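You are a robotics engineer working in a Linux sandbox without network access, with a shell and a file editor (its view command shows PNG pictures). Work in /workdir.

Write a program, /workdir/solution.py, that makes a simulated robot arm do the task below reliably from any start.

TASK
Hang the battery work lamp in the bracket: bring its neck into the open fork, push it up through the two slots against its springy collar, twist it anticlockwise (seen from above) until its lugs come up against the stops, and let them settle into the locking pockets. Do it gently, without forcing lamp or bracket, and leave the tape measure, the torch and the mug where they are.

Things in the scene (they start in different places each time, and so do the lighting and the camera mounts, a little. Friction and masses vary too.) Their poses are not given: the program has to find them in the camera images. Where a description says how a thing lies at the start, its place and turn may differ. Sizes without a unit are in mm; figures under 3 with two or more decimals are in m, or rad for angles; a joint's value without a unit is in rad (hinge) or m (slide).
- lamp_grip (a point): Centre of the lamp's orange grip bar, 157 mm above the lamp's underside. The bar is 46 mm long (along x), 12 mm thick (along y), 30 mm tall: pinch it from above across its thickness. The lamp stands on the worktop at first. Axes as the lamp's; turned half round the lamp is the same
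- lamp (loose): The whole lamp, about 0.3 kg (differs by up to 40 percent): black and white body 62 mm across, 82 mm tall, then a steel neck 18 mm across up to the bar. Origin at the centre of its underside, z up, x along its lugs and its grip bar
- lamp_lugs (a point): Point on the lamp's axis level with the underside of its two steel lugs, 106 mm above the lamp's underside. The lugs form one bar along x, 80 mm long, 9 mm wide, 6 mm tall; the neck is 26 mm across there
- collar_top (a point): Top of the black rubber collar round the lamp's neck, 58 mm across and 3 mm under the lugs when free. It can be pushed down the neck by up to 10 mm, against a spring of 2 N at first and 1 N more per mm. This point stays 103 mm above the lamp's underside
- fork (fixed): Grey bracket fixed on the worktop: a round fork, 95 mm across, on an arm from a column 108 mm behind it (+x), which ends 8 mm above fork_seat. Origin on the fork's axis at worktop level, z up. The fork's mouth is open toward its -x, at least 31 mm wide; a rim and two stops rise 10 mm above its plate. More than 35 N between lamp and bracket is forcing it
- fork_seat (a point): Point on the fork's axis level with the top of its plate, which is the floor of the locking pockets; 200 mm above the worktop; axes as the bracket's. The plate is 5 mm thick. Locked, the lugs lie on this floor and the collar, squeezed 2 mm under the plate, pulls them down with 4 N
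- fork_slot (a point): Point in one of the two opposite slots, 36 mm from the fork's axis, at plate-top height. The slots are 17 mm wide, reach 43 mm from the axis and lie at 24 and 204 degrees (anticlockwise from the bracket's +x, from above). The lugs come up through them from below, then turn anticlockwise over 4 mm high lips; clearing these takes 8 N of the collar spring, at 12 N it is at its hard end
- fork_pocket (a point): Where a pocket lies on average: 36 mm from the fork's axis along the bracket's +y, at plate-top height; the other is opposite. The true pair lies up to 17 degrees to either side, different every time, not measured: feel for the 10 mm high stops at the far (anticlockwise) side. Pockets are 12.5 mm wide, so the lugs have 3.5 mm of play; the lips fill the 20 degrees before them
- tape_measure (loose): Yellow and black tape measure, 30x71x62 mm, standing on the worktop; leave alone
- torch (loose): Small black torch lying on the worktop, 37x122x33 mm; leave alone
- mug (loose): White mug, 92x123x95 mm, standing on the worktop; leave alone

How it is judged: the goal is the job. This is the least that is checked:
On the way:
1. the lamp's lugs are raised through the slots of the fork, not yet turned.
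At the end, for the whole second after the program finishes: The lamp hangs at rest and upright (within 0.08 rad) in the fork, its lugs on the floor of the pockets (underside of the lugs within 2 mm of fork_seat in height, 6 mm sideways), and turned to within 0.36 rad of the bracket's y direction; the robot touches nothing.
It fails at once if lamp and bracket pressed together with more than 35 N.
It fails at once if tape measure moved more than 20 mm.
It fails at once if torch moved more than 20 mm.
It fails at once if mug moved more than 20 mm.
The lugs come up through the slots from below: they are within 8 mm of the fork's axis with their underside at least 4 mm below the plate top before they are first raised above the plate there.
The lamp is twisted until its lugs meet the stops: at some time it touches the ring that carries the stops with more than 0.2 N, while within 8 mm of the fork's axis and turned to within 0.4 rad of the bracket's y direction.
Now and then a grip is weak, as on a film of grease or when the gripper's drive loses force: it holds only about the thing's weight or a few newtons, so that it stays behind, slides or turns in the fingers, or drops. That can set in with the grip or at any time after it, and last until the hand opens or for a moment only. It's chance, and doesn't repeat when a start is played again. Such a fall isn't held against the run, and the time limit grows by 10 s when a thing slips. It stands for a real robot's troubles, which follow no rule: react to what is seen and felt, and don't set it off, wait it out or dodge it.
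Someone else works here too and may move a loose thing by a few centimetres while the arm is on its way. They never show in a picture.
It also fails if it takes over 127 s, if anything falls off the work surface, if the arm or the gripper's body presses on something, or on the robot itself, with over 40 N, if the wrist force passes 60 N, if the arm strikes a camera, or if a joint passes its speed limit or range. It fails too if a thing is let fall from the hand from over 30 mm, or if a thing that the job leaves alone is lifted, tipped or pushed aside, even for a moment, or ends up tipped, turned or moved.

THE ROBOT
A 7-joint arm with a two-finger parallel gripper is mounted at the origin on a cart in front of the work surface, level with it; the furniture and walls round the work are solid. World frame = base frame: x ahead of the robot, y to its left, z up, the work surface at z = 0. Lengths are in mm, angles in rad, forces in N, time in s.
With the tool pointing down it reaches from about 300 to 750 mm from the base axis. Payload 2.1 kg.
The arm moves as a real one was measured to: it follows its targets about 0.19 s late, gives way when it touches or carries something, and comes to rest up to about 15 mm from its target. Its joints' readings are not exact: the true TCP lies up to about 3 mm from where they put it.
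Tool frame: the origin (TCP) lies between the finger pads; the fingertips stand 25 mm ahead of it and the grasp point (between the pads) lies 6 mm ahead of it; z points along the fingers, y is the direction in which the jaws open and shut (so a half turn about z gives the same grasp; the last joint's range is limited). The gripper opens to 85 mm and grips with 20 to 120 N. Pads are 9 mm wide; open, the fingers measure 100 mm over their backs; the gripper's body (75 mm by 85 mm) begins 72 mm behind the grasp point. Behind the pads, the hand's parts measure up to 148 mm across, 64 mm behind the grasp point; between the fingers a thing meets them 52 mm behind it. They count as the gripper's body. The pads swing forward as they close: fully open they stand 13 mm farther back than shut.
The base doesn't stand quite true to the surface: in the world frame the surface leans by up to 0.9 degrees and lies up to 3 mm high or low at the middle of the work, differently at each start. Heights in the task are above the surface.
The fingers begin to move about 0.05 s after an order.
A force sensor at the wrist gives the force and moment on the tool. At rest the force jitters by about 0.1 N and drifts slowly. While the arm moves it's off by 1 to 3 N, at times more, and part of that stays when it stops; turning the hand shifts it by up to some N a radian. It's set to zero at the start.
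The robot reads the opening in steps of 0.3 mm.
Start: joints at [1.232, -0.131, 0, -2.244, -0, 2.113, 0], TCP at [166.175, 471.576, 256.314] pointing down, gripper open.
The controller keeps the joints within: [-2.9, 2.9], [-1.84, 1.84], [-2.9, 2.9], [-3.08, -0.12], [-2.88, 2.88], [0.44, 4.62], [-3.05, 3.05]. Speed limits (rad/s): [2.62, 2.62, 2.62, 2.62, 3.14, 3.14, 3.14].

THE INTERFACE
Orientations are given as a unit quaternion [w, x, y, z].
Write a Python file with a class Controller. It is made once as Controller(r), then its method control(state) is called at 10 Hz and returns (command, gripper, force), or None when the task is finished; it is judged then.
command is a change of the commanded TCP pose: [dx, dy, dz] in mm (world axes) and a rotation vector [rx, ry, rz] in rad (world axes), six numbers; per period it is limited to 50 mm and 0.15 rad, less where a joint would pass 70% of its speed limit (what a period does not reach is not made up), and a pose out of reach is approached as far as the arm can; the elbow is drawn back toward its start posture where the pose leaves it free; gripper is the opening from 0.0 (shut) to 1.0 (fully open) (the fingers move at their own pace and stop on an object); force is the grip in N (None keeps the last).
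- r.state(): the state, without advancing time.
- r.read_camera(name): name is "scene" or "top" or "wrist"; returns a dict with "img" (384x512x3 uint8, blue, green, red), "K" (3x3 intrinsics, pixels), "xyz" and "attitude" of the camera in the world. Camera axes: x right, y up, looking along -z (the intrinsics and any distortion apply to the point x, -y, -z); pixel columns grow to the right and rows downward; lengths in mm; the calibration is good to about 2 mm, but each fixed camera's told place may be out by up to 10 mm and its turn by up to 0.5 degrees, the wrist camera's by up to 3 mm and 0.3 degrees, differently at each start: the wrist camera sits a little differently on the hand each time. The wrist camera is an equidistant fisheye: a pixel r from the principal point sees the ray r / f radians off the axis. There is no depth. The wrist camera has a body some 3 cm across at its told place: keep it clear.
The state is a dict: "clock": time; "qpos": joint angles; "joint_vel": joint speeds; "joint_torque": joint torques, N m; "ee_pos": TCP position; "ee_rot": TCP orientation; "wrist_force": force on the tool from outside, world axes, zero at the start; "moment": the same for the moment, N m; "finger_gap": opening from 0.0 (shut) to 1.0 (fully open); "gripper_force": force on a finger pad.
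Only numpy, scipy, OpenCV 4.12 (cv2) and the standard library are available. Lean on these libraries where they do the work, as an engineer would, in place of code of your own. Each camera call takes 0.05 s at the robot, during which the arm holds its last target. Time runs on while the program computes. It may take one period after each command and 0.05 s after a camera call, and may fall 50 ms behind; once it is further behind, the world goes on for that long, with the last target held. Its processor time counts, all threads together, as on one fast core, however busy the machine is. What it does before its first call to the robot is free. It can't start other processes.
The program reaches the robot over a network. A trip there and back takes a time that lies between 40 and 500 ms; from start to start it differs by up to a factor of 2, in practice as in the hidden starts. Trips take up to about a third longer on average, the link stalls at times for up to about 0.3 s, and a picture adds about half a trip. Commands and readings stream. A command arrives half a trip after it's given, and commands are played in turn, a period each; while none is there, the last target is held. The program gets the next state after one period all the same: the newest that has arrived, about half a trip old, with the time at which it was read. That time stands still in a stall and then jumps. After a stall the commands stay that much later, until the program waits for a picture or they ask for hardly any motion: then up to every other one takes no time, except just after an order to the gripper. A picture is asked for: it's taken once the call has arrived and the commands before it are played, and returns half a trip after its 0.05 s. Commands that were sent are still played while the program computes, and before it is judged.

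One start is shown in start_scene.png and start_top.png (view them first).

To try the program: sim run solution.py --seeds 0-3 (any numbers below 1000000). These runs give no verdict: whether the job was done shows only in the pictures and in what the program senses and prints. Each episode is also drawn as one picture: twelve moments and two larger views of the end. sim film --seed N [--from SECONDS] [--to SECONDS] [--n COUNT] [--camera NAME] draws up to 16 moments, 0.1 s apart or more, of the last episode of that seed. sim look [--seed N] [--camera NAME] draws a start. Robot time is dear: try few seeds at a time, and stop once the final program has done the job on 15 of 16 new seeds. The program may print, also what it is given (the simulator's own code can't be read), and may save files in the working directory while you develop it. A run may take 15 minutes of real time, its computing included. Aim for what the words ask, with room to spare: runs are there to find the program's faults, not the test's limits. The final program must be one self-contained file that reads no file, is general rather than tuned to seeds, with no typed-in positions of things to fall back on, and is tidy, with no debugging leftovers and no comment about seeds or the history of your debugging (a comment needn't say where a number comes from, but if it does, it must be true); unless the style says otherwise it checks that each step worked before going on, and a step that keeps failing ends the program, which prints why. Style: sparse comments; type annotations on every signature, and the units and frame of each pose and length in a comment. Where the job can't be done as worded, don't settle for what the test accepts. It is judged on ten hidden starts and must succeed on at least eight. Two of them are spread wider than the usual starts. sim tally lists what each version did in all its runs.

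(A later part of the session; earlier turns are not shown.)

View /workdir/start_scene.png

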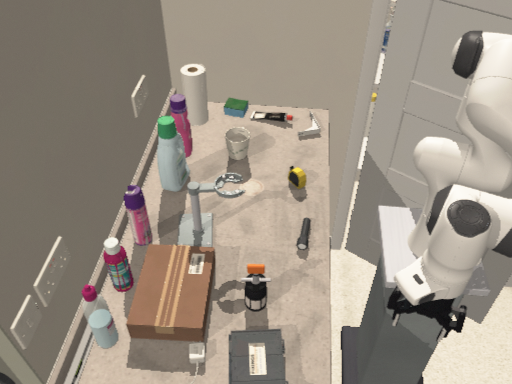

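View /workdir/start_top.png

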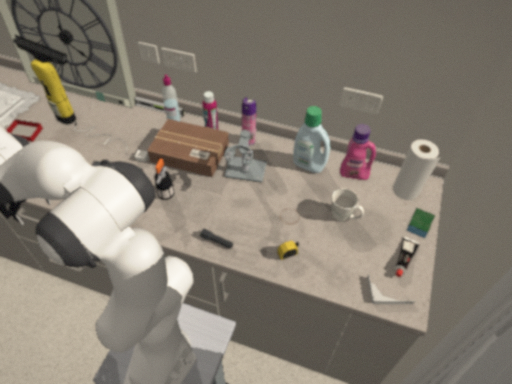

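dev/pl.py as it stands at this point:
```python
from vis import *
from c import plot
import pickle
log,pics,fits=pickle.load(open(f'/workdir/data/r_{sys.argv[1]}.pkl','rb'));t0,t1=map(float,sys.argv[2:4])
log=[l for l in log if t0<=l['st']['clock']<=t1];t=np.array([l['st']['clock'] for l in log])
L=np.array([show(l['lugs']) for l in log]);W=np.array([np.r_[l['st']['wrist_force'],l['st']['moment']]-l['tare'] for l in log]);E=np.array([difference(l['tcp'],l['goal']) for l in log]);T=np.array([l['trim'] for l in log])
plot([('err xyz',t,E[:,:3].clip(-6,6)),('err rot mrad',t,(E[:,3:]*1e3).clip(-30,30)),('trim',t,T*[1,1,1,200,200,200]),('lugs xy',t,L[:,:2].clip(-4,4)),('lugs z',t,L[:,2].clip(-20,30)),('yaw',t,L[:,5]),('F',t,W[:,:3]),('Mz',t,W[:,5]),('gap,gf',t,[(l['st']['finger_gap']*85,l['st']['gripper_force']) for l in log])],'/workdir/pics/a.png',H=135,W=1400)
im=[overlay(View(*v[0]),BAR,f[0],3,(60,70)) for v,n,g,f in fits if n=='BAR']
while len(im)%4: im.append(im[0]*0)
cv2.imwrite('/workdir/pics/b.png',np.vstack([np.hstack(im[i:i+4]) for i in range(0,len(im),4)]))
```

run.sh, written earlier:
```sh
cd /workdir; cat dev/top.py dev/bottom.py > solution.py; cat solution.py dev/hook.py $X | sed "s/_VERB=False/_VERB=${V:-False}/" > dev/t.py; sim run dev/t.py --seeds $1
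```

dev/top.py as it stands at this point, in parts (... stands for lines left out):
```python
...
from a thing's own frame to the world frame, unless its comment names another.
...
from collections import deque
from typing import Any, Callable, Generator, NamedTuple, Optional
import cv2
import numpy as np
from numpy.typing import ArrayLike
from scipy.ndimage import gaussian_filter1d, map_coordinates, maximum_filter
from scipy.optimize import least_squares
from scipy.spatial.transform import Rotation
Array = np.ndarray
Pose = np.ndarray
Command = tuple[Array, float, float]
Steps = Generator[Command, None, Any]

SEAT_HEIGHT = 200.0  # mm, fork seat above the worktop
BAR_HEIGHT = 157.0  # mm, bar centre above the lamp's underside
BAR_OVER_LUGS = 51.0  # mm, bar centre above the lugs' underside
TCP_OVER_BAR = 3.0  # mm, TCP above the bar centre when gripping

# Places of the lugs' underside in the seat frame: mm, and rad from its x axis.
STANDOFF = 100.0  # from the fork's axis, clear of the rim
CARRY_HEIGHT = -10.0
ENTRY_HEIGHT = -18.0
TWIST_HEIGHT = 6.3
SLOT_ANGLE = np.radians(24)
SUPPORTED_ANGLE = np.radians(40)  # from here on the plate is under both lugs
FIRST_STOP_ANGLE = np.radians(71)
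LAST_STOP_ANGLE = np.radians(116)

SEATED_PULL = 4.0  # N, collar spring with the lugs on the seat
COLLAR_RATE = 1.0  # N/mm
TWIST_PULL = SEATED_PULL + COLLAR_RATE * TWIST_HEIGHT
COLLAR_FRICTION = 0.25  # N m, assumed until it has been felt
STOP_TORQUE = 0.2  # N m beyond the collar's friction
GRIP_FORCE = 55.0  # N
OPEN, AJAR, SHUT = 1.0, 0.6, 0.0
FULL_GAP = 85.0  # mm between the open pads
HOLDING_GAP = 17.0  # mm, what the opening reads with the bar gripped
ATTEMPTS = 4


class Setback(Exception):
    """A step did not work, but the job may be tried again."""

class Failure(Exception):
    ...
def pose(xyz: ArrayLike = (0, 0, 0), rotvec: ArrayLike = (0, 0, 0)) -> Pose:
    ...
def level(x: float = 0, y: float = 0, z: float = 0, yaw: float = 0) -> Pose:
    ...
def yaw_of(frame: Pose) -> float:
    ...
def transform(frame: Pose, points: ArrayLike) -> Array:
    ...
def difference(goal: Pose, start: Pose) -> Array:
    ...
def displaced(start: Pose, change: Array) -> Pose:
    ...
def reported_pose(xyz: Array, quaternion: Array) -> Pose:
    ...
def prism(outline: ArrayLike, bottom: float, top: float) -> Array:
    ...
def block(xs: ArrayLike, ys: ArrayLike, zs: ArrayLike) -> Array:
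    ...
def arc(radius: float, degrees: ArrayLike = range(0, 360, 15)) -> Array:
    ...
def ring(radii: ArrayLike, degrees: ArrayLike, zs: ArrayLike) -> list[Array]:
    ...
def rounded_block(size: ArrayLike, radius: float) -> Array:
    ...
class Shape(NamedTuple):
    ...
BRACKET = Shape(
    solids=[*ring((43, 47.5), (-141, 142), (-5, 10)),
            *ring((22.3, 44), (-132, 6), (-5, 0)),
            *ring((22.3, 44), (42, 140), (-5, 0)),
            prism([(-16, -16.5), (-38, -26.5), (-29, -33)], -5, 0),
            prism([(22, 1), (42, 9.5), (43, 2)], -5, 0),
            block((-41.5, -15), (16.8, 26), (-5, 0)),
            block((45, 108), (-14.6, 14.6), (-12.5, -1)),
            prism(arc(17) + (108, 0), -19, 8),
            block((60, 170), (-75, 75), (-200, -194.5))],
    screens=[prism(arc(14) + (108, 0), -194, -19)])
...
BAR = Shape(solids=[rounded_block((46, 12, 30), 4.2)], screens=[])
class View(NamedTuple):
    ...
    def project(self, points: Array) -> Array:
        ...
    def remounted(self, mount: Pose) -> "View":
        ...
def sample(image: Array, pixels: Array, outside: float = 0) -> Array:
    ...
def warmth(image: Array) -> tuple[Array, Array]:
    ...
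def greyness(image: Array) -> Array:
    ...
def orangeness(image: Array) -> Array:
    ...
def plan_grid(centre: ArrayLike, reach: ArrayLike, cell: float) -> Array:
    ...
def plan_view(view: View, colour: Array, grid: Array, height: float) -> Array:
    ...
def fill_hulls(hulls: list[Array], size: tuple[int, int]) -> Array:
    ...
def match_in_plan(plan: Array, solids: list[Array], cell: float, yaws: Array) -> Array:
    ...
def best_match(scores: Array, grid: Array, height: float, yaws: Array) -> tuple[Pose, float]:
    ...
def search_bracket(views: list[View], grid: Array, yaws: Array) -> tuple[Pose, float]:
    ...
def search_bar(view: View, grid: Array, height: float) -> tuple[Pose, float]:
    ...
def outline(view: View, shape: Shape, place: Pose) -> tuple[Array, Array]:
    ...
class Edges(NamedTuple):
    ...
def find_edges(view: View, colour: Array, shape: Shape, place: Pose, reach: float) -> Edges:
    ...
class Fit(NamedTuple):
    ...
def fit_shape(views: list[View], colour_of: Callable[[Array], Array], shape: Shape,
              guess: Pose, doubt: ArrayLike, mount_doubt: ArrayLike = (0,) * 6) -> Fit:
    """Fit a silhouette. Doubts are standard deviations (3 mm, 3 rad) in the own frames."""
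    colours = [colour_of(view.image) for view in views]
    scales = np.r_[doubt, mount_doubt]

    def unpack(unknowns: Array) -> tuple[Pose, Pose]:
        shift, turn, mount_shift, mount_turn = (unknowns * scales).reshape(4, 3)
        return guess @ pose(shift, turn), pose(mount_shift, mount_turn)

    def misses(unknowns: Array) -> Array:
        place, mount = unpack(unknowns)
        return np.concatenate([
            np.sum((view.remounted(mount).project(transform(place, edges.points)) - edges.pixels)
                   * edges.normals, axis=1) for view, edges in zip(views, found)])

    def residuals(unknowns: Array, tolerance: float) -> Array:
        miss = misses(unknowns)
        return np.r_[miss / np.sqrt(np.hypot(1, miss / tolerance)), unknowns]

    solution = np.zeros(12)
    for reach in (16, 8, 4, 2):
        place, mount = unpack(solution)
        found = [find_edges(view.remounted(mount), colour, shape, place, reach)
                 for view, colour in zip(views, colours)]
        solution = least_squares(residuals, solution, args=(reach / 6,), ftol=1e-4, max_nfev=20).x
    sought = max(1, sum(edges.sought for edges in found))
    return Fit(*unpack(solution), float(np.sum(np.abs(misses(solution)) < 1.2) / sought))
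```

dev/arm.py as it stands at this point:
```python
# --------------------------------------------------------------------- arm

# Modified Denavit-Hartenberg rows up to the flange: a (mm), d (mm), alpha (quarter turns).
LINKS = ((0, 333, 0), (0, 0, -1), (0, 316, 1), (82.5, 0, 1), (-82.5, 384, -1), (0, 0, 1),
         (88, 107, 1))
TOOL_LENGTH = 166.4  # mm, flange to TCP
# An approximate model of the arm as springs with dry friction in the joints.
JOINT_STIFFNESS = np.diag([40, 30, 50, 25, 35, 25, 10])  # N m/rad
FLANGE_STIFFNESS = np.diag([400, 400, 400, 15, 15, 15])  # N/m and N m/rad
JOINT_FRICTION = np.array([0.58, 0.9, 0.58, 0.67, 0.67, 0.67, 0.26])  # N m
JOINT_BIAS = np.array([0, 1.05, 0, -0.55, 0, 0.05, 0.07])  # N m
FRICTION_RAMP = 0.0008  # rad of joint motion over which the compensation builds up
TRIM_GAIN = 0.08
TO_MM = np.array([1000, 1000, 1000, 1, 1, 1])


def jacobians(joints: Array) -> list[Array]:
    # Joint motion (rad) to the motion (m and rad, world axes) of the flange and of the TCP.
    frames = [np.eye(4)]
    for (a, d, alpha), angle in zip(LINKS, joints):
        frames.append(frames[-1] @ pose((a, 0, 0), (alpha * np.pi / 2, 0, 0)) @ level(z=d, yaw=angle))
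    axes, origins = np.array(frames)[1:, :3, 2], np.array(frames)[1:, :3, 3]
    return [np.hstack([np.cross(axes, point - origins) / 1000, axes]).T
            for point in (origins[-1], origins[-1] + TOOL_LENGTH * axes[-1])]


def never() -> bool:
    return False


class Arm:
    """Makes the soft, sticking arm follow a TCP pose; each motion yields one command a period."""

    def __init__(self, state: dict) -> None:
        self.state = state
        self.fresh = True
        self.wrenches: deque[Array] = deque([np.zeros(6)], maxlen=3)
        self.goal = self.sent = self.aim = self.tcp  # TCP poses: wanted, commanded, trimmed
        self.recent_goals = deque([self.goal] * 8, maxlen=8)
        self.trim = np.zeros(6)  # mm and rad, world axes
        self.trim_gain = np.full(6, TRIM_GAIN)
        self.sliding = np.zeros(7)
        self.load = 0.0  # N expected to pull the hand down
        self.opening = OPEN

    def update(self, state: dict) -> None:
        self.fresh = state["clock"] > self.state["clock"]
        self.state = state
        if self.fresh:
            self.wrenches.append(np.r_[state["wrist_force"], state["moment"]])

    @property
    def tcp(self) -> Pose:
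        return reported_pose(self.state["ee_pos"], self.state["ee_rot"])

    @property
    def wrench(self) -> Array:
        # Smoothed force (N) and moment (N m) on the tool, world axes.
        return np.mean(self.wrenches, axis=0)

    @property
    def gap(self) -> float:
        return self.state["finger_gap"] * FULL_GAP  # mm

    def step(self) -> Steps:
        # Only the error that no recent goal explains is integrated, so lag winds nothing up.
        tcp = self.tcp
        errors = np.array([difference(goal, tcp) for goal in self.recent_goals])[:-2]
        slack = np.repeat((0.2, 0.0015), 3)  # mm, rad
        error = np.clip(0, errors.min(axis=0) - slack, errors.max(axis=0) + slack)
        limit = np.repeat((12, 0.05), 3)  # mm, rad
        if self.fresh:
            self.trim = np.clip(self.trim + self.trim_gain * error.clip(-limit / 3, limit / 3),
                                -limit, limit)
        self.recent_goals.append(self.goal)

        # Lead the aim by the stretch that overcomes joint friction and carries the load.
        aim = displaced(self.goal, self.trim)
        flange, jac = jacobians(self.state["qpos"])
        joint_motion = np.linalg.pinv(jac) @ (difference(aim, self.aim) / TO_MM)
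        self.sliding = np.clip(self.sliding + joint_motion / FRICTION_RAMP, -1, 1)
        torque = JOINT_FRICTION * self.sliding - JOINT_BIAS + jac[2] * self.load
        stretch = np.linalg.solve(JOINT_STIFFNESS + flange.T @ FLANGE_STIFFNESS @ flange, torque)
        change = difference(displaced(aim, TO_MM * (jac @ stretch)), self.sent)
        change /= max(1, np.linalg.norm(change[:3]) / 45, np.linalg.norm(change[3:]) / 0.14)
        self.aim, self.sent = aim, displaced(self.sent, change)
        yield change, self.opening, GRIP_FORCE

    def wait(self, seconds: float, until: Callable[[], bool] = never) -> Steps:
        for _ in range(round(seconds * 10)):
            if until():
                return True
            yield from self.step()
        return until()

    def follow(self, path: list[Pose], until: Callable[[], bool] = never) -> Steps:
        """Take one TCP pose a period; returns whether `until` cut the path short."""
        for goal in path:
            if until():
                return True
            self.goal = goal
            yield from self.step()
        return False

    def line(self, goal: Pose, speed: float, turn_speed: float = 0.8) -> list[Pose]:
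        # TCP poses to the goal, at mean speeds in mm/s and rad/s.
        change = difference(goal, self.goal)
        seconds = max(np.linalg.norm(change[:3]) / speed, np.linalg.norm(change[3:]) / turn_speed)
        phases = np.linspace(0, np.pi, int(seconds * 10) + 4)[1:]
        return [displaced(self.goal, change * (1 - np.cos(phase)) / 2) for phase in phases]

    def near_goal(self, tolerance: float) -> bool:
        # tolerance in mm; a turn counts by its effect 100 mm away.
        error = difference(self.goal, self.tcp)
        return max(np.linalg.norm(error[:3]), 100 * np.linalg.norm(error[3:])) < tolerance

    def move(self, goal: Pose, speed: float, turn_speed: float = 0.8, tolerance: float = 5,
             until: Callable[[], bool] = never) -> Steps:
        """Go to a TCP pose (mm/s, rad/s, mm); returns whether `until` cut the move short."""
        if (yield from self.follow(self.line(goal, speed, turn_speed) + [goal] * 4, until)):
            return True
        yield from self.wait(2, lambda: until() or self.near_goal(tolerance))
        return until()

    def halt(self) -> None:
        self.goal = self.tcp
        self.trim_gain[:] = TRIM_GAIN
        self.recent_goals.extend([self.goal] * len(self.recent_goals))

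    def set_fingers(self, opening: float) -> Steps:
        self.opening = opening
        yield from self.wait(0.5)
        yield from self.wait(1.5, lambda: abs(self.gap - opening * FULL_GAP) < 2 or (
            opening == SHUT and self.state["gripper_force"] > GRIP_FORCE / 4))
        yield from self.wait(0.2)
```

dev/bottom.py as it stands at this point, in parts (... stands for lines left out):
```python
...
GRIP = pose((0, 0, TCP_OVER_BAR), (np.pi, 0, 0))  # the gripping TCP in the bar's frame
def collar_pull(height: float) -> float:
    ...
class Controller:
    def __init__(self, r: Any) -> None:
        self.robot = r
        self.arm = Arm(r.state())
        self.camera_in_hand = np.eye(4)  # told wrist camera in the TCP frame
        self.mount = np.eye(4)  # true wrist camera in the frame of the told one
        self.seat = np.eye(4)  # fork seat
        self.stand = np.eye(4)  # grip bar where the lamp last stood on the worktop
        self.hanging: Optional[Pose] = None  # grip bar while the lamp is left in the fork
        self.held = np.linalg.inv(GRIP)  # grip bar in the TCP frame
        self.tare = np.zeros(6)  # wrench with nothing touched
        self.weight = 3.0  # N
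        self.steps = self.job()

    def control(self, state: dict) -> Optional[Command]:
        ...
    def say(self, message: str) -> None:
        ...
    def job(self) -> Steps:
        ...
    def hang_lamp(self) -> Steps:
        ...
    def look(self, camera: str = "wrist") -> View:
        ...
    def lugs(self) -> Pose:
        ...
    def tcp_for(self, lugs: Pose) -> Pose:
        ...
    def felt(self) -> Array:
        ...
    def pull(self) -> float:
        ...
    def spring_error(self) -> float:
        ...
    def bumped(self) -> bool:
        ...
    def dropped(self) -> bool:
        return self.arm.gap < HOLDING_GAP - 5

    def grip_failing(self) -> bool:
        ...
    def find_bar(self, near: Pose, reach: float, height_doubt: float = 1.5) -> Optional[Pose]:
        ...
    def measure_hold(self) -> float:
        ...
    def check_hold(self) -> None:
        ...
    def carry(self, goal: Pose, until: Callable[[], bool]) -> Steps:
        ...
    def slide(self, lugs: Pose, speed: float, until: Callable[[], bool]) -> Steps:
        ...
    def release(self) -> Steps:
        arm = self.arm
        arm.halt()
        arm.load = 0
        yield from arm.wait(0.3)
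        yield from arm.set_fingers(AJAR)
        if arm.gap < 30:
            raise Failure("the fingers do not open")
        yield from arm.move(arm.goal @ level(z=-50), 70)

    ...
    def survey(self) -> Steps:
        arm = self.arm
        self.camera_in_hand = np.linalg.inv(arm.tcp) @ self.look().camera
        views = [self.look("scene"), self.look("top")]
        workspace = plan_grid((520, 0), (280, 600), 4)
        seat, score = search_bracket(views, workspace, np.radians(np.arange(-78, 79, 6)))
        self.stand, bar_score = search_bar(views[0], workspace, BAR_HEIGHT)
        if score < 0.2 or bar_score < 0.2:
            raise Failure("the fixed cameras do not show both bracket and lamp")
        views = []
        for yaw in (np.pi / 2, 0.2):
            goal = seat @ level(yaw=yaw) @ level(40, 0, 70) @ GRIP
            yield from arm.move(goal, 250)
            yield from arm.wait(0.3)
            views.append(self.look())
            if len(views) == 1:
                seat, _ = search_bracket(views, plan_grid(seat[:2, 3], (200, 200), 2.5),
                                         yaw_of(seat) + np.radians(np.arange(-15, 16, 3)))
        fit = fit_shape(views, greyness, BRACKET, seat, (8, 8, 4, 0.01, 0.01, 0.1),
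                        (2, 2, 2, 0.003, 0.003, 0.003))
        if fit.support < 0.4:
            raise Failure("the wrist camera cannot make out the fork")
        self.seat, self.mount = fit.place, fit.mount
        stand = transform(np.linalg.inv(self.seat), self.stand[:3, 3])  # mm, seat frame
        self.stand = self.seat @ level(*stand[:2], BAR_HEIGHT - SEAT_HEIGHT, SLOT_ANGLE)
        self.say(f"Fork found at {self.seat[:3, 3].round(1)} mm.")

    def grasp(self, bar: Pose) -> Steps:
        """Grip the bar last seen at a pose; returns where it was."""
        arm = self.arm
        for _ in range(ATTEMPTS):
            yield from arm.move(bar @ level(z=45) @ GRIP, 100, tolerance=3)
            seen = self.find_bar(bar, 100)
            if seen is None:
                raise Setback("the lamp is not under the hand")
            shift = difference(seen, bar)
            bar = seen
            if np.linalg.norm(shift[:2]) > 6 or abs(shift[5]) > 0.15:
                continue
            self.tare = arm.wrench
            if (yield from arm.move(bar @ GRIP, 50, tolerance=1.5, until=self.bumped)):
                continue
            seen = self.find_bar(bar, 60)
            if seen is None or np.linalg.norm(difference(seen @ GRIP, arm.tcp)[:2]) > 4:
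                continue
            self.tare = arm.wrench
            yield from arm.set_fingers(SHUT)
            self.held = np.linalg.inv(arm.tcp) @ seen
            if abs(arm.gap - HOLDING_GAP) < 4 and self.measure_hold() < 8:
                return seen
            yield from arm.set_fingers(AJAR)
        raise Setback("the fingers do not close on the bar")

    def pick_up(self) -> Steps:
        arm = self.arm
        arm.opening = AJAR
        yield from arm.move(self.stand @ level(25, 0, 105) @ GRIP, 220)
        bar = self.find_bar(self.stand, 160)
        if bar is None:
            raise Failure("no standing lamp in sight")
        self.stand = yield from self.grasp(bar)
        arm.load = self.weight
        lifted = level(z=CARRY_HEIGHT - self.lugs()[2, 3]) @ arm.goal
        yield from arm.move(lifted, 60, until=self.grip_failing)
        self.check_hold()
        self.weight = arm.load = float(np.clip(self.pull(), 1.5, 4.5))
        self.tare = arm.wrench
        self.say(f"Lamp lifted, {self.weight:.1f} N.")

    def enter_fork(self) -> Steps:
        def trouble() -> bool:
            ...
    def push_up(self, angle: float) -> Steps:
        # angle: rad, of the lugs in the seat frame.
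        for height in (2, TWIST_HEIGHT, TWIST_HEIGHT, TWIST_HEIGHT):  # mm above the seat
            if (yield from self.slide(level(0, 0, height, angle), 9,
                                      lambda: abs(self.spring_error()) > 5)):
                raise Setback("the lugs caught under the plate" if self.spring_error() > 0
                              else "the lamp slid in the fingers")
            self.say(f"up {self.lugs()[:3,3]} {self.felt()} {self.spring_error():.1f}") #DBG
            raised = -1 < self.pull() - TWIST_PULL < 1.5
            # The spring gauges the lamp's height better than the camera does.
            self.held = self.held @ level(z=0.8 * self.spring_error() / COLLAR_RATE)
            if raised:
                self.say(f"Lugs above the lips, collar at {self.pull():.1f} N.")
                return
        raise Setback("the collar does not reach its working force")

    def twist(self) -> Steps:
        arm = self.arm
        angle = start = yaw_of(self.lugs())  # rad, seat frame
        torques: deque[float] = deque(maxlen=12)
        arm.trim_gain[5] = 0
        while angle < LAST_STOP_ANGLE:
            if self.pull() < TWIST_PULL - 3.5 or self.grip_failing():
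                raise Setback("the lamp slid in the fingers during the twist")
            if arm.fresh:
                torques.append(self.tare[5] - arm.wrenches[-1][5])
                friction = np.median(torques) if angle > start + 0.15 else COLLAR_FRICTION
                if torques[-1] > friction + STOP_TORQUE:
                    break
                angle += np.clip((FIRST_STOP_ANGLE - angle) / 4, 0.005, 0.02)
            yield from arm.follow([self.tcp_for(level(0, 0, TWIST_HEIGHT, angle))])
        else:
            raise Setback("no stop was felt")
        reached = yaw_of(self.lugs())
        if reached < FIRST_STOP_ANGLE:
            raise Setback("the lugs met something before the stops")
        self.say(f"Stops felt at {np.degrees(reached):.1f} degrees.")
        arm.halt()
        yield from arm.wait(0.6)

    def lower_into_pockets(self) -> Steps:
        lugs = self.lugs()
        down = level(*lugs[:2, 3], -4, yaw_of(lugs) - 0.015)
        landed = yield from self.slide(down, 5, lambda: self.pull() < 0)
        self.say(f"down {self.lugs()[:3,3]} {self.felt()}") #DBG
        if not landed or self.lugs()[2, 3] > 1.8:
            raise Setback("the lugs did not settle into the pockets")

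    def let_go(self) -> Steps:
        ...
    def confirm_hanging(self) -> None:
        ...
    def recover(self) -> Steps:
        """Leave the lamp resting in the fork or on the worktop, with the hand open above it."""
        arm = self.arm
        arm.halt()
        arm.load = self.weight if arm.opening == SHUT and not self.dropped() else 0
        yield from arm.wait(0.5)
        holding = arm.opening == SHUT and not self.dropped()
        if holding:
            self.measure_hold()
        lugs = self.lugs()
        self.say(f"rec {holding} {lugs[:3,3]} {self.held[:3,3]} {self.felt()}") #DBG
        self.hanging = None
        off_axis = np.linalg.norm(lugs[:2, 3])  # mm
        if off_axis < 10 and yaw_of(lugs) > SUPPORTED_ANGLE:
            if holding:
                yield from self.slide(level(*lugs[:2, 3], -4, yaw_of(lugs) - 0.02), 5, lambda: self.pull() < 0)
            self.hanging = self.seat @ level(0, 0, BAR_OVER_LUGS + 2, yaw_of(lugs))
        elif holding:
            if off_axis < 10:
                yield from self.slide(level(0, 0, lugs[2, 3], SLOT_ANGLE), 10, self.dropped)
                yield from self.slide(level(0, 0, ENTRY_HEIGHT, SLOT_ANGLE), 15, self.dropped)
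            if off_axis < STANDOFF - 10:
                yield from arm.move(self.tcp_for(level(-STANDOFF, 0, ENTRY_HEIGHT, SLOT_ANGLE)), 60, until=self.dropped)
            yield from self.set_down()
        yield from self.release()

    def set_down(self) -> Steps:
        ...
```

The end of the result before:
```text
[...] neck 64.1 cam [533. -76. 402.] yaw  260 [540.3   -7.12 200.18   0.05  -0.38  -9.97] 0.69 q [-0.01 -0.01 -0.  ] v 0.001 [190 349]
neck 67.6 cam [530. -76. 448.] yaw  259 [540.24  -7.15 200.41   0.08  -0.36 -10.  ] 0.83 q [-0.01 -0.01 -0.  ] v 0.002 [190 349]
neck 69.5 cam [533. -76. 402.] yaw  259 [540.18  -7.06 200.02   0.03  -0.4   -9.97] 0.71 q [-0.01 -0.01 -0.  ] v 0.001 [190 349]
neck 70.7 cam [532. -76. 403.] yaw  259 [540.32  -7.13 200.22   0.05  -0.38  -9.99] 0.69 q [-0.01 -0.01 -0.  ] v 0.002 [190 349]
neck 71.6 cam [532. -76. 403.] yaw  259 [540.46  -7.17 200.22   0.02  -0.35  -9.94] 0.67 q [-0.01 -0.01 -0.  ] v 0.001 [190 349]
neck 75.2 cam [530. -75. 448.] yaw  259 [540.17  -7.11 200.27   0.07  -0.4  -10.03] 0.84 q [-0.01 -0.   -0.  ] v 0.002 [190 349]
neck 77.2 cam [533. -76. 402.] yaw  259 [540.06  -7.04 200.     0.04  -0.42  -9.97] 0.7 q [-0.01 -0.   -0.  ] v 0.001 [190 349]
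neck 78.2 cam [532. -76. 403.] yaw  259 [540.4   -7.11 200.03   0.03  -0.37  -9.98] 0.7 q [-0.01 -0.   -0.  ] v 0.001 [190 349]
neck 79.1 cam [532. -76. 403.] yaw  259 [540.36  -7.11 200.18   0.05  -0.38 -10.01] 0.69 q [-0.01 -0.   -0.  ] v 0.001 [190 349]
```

```bash
cd /workdir/dev; cat > ed.py <<'E'
def ed(fn,*pairs):
    s=open(fn).read()
    for p in pairs:
        if len(p)==2:
            assert s.count(p[0])>=1,p[0];s=s.replace(*p)
        else:
            a=s.index(p[0]);b=s.index(p[1],a) if p[1] else len(s);s=s[:a]+p[2]+s[b:]
    open(fn,'w').write(s)
E
python3 - <<'E'
from ed import ed
ed('top.py',("TCP_OVER_BAR = 3.0  # mm, TCP above the bar centre when gripping","TCP_OVER_BAR = 14.0  # mm above the bar centre, which keeps the fingertips off the thicker neck"),
("HOLDING_GAP = 17.0  # mm, what the opening reads with the bar gripped","BAR_THICKNESS = 12.0  # mm"),("ENTRY_HEIGHT = -18.0","ENTRY_HEIGHT = -20.0"),
("COLLAR_FRICTION = 0.25  # N m, assumed until it has been felt\n",""),("STOP_TORQUE = 0.2 ","STOP_TORQUE = 0.22 "),
('''              guess: Pose, doubt''','''    colours = [colour_of''','''              guess: Pose, doubt: ArrayLike, mount_doubt: ArrayLike = (0,) * 6,
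              mounting: Pose = np.eye(4)) -> Fit:
    """Fit a silhouette and, if it is in doubt, the camera's mount.

    Doubts are standard deviations (3 in mm, 3 in rad): the shape's in its own frame, the
    mount's in the frame of whatever carries the camera at the pose `mounting`.
    """
'''),
("        return guess @ pose(shift, turn), pose(mount_shift, mount_turn)","        return (guess @ pose(shift, turn),\n                np.linalg.inv(mounting) @ pose(mount_shift, mount_turn) @ mounting)"))
ed('arm.py',("np.repeat((12, 0.05), 3)","np.repeat((8, 0.04), 3)"),("        self.trim_gain[:] = TRIM_GAIN\n","        self.sliding[:] = 0\n"),("        self.goal = self.tcp\n        self.sliding","        self.goal = self.tcp\n        self.aim = displaced(self.goal, self.trim)\n        self.sliding"),
("    def set_fingers",'''    def relax(self, load: float) -> None:
        """Stay here, pressing on nothing and bearing only a load (N)."""
        self.load = load
        self.trim[:] = 0
        self.trim_gain[:] = TRIM_GAIN
        self.halt()

    def set_fingers'''))
ed('bottom.py',("HOLDING_GAP - 5","BAR_THICKNESS - 3"),("abs(arm.gap - HOLDING_GAP) < 4","abs(arm.gap - BAR_THICKNESS) < 2"),
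("        arm.halt()\n        arm.load = 0\n","        arm.relax(0)\n"),
("        arm.halt()\n        arm.load = self.weight if arm.opening == SHUT and not self.dropped() else 0\n","        arm.relax(self.weight if arm.opening == SHUT and not self.dropped() else 0)\n"),
("        for yaw in (np.pi / 2, 0.2):","        if fit.support < 0.4",'''        for yaw, ahead in ((np.pi / 2, 90), (np.pi / 2, 10), (SLOT_ANGLE, 10)):  # rad, mm
            yield from arm.move(seat @ level(yaw=yaw) @ level(ahead, 0, 55) @ GRIP, 250)
            views.append(self.look())
            if len(views) == 1:
                seat, _ = search_bracket(views, plan_grid(seat[:2, 3], (200, 200), 2.5),
                                         yaw_of(seat) + np.radians(np.arange(-15, 16, 3)))
        # The last joint's reading may be out by degrees, hence the doubt about the hand's turn.
        fit = fit_shape(views, greyness, BRACKET, seat, (8, 8, 4, 0.01, 0.01, 0.1),
                        (2, 2, 2, 0.003, 0.003, 0.03), self.camera_in_hand)
'''),
('''        for height in (2, TWIST_HEIGHT''','''                raise Setback("the lugs caught''','''        def astray() -> bool:
            lifted = self.lugs()[2, 3] > start + 2
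            return self.spring_error() > 5 or (lifted and self.spring_error() < -4) or self.grip_failing()

        start = self.lugs()[2, 3]  # mm above the seat
        for height in (max(2, start + 2.5), *[TWIST_HEIGHT] * 3):
            if (yield from self.slide(level(0, 0, height, angle), 9, astray)):
'''),
("        torques: deque[float]","            yield from arm.follow([self.tcp_for(level(0, 0, TW",'''        drag = []  # N m, felt while turning freely
        arm.trim_gain[5] = 0
        while angle < LAST_STOP_ANGLE:
            if self.pull() < TWIST_PULL - 3.5 or self.grip_failing():
                raise Setback("the lamp slid in the fingers during the twist")
            torque = self.tare[5] - arm.wrenches[-1][5]
            if torque > self.collar_drag + STOP_TORQUE:
                break
            # Giving way sideways lets the first stop steer the other lug onto its own.
            arm.trim_gain[:2] = TRIM_GAIN * (torque < self.collar_drag + STOP_TORQUE / 4)
            if start + 0.15 < angle < FIRST_STOP_ANGLE:
                drag.append(torque)
                self.collar_drag = float(np.median(drag))
            if arm.fresh:
                angle += np.clip((FIRST_STOP_ANGLE - angle) / 4, 0.005, 0.02)
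'''),
("        self.weight = 3.0  # N\n","        self.weight = 3.0  # N\n        self.collar_drag = 0.25  # N m against the twist\n"),
("        arm.halt()\n        yield from arm.wait(0.6)","        yield from arm.wait(0.3)\n        arm.halt()"),
("yaw_of(lugs) - 0.015","yaw_of(lugs) - 0.02"),
)
ed('hook.py',("    def _dump",'''    def push_up(s,a):
        s._chk('in fork');yield from super().push_up(a)
    def confirm_hanging(s):
        super().confirm_hanging();s._chk('end')
        W=np.array([np.r_[l['st']['wrist_force'],l['st']['moment']] for l in s._log]);print('     peak Mz %.2f drag %.2f'%(abs(W[:,5]).max(),s.collar_drag))
    def _chk(s,n):
        f=_fit([View(*s._pics[-1][2])],greyness,BRACKET,s.seat,(3,3,2,.001,.001,.01));print('     fork offset',n,(np.linalg.inv(s.seat)@f.place)[:3,3],'%.2f'%f.support,'held',s.held[:3,3])
    def _dump'''))
E
V=True bash run.sh 1; python3 pl.py 468242 14 70
```

View /workdir/pics/a.png

```text
seed 1: ran (108.15 s, 0.53 s of it while the program computed)
  peaks (forces smoothed over 0.04 s; joint_speed as a share of its limit): {'wrist_N': 1.94, 'joint_speed': 0.34}
  printed:
    id 468242
         fit [-0.05 -1.42  0.92 -0.15 -0.27  1.09] 0.88 [ 0.39 -0.98 -0.45  0.09  0.44 -1.85]
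      8.1 s  Fork found at [537.2  -8.4 200.9] mm.
         fit [ 0.51 -0.5   0.09 -0.02 -0.    2.51] 1.00 
         fit [-2.63 -0.7  -0.06  0.   -0.    2.5 ] 1.00 
         fit [-7.18 -0.43  0.21 -0.07 -0.    2.53] 1.00 
         fit [-5.54 -0.53 -0.12 -0.   -0.    2.72] 1.00 
         fit [-7.15 -0.39  0.38 -0.07 -0.    2.51] 1.00 
         fit [-5.46 -0.75 -0.08 -0.   -0.    3.01] 1.00 
         fit [-7.13 -0.41  0.36 -0.07 -0.    2.9 ] 1.00 
         fit [-5.37 -0.8   0.09 -0.04 -0.    2.75] 1.00 
         fit [-5.39 -1.36  0.31 -0.07 -0.    2.81] 1.00 
     32.3 s  Setback: the fingers do not close on the bar.
     32.8 s  rec False [ 18.58 237.92 -93.54] [ 0.26 -0.55 13.56] [-0.15 -0.03  0.14  0.   -0.   -0.  ]
         fit [-1.41 -1.04  0.07 -0.02  0.    2.74] 1.00 
         fit [-2.64 -0.66 -0.1   0.   -0.    2.94] 1.00 
         fit [-7.11 -0.42  0.22 -0.04 -0.    3.07] 1.00 
         fit [-5.48 -0.24 -0.02 -0.04 -0.    3.03] 1.00 
         fit [-7.14 -0.38  0.35 -0.07 -0.    3.03] 1.00 
         fit [-0.06 -0.33 -0.11 -0.01 -0.    1.88] 1.00 
     49.3 s  Setback: the lamp slipped in the fingers.
         fit [-0.7   0.03 -1.06 -0.02 -0.    0.21] 1.00 
     49.8 s  rec True [ 19.9  239.7  -93.69] [-0.28 -0.   14.44] [-0.91 -0.22  0.06 -0.13  0.28 -0.01]
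         fit [-0.03 -0.01  0.06 -0.01 -0.    0.63] 1.00 
         fit [-2.92 -0.27 -0.15 -0.01 -0.    2.36] 1.00 
         fit [-2.59 -0.65 -0.09 -0.   -0.    2.54] 1.00 
         fit [-7.09 -0.4   0.15 -0.06 -0.    2.48] 1.00 
         fit [-5.28 -0.44 -0.07 -0.   -0.    2.74] 1.00 
         fit [-7.13 -0.39  0.35 -0.07 -0.    2.61] 1.00 
         fit [-5.39 -0.86  0.06 -0.   -0.    2.74] 1.00 
         fit [-7.13 -0.37  0.42 -0.06 -0.    2.52] 1.00 
         fit [-5.25 -0.89 -0.01 -0.   -0.    2.67] 1.00 
         fit [-7.19 -0.37  0.3  -0.07 -0.    2.58] 1.00 
     78.9 s  Setback: the fingers do not close on the bar.
     79.4 s  rec False [ 22.38 240.35 -93.61] [ 0.26 -0.51 13.67] [-0.2  -0.04  0.15  0.   -0.    0.  ]
         fit [-1.68 -0.12 -0.18 -0.   -0.    2.68] 1.00 
         fit [-2.4  -0.66 -0.07 -0.   -0.    2.58] 1.00 
         fit [-7.27 -0.41  0.46 -0.07 -0.    2.6 ] 1.00 
         fit [-5.39 -0.78  0.01 -0.03 -0.    2.49] 1.00 
         fit [-5.42 -1.35  0.39 -0.07 -0.    2.48] 1.00 
         fit [-2.49 -0.26 -0.06 -0.   -0.    2.54] 1.00 
         fit [-7.16 -0.39  0.34 -0.06 -0.    2.52] 1.00 
         fit [-5.4  -0.85 -0.08 -0.   -0.    2.52] 1.00 
         fit [-7.2  -0.4   0.52 -0.06 -0.    2.53] 1.00 
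    103.7 s  Setback: the fingers do not close on the bar.
    104.2 s  rec False [ 24.66 241.37 -93.54] [ 0.23 -0.47 13.48] [-0.36 -0.02  0.17 -0.    0.    0.  ]
    106.6 s  Giving up: 4 attempts went wrong.
seed 1 drawn, picture: /workdir/pics/film_23_1.png
1 run
```

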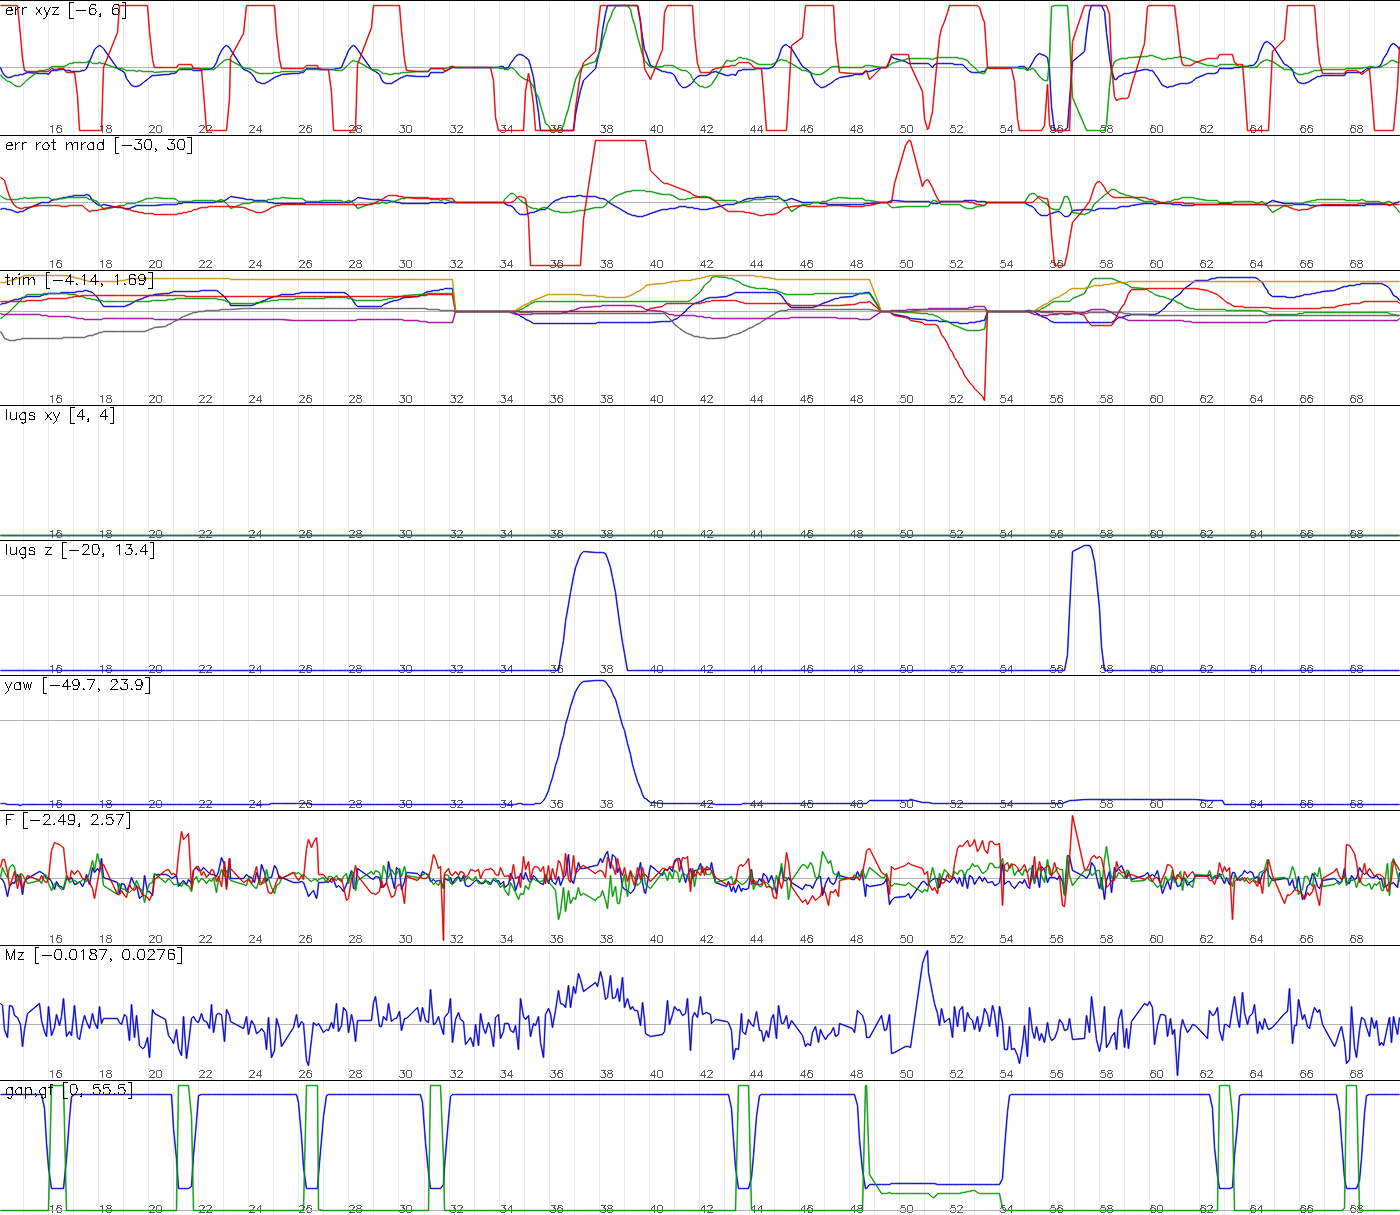

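```bash
cd /workdir/dev; python3 - <<'E'
from ed import ed
ed('top.py',("BAR_THICKNESS = 12.0  # mm","HOLDING_GAPS = (6.0, 14.5)  # mm read with the bar gripped; the neck reads more"))
ed('bottom.py',("BAR_THICKNESS - 3","HOLDING_GAPS[0]"),("abs(arm.gap - BAR_THICKNESS) < 2","HOLDING_GAPS[0] < arm.gap < HOLDING_GAPS[1]"),
("        self.seat, self.mount = fit.place, fit.mount\n","        self.seat, self.mount = fit.place, fit.mount\n        hand = self.camera_in_hand @ self.mount @ np.linalg.inv(self.camera_in_hand)  # TCP frame\n        self.grip = GRIP @ level(yaw=-yaw_of(hand))\n"),
("level(z=45) @ GRIP","level(z=35) @ self.grip"),("bar @ GRIP","bar @ self.grip"),("seen @ GRIP","seen @ self.grip"),("level(25, 0, 105)","level(25, 0, 95)"),("level(z=-50)","level(z=-35)"),
("        self.seat = np.eye(4)","        self.grip = GRIP  # the same, corrected for the last joint's reading\n        self.seat = np.eye(4)"))
ed('hook.py',("    def _dump","    def recover(s):\n        s._n=getattr(s,'_n',0)+1\n        if _VERB and s._n>1: raise Failure('dev abort')\n        yield from super().recover()\n    def _dump"))
E
V=True bash run.sh 1; python3 pl.py 468242 14 70
```

View /workdir/pics/a.png

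```text
seed 1: ran (41.89 s, 0.71 s of it while the program computed)
  peaks (forces smoothed over 0.04 s; joint_speed as a share of its limit): {'wrist_N': 3.61, 'joint_speed': 0.35}
  printed:
    id 468242
         fit [-0.43  0.99  0.98 -0.16 -0.26  1.09] 0.87 [ 0.34 -0.95 -0.46  0.1   0.44 -1.85]
      8.1 s  Fork found at [537.2  -8.5 201. ] mm.
         fit [ 0.54 -0.54  0.18 -0.02  0.    2.3 ] 1.00 
         fit [-2.67 -0.61 -0.34 -0.01 -0.    2.4 ] 1.00 
         fit [-6.99 -0.38 -0.18 -0.01 -0.    2.55] 1.00 
         fit [ 0.43 -0.18 -0.26 -0.    0.    0.13] 0.81 
         fit [-0.    0.02 -0.   -0.    0.   -0.02] 0.81 
     18.6 s  Lamp lifted, 3.0 N.
         fit [-0.1   0.06 -0.02 -0.    0.   -0.24] 0.79 
         fit [ 0.33  0.09 11.07 -0.    0.01 -0.17] 0.79 
         fit [ 1.2   0.15 20.31 -0.    0.   -0.06] 0.81 
     22.1 s  Setback: the lamp slipped in the fingers.
         fit [-1.08 -0.06  3.34 -0.    0.   -0.12] 0.79 
         fit [-0.57 -0.04 14.2  -0.    0.01 -0.03] 0.84 
     23.1 s  rec True [-100.73   -0.7   -22.07] [ 2.19 -0.16 15.55] [ 0.55 -0.2   0.06  0.01  0.06  0.01]
         fit [-0.44 -0.1   1.37 -0.    0.    0.04] 0.85 
         fit [-3.55 -0.08 -0.01 -0.01 -0.    2.2 ] 1.00 
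         fit [-2.42 -0.58 -0.16 -0.01 -0.    2.23] 1.00 
         fit [-7.03 -0.38  0.1  -0.01  0.    2.28] 1.00 
         fit [ 0.32  0.08 -0.44 -0.01  0.    0.25] 0.79 
         fit [ 0.43  0.1  11.23 -0.    0.    0.25] 0.81 
         fit [-0.21 -0.03  0.57 -0.    0.   -0.08] 0.79 
         fit [ 0.06 -0.02 11.95 -0.    0.   -0.01] 0.79 
         fit [ 1.05  0.14 20.14 -0.    0.01  0.29] 0.75 
     40.0 s  Setback: the lamp slipped in the fingers.
     40.0 s  Giving up: dev abort.
seed 1 drawn, picture: /workdir/pics/film_24_1.png
1 run
```

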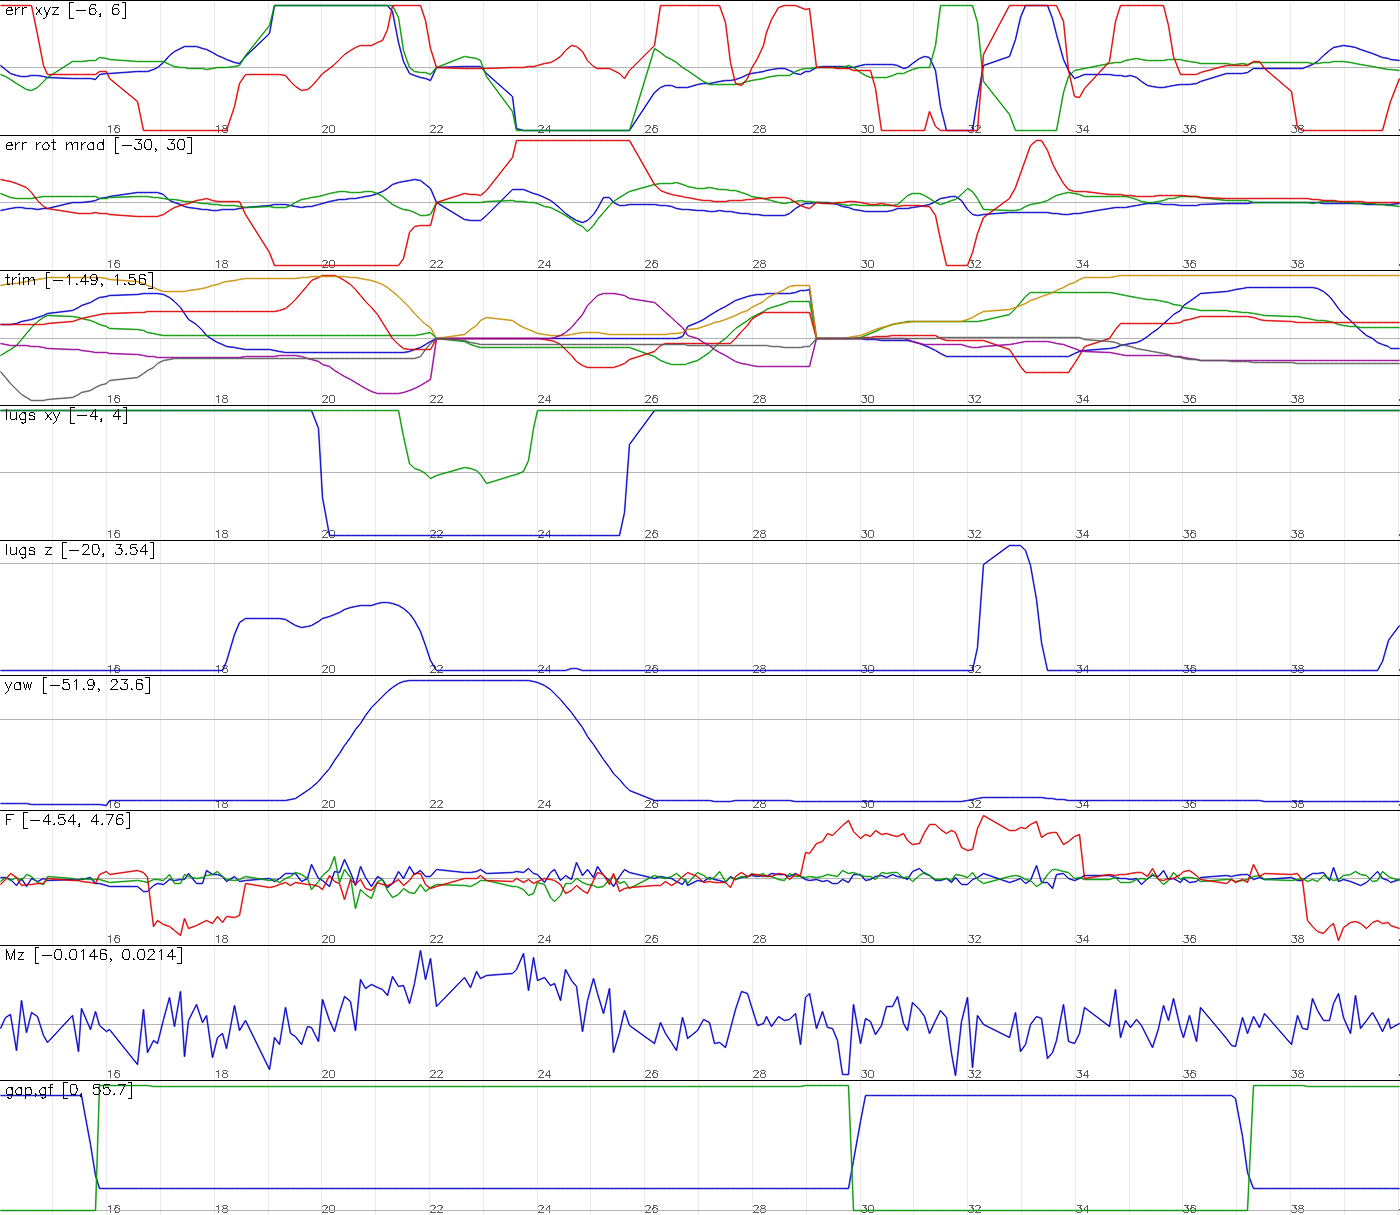

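View /workdir/pics/b.png

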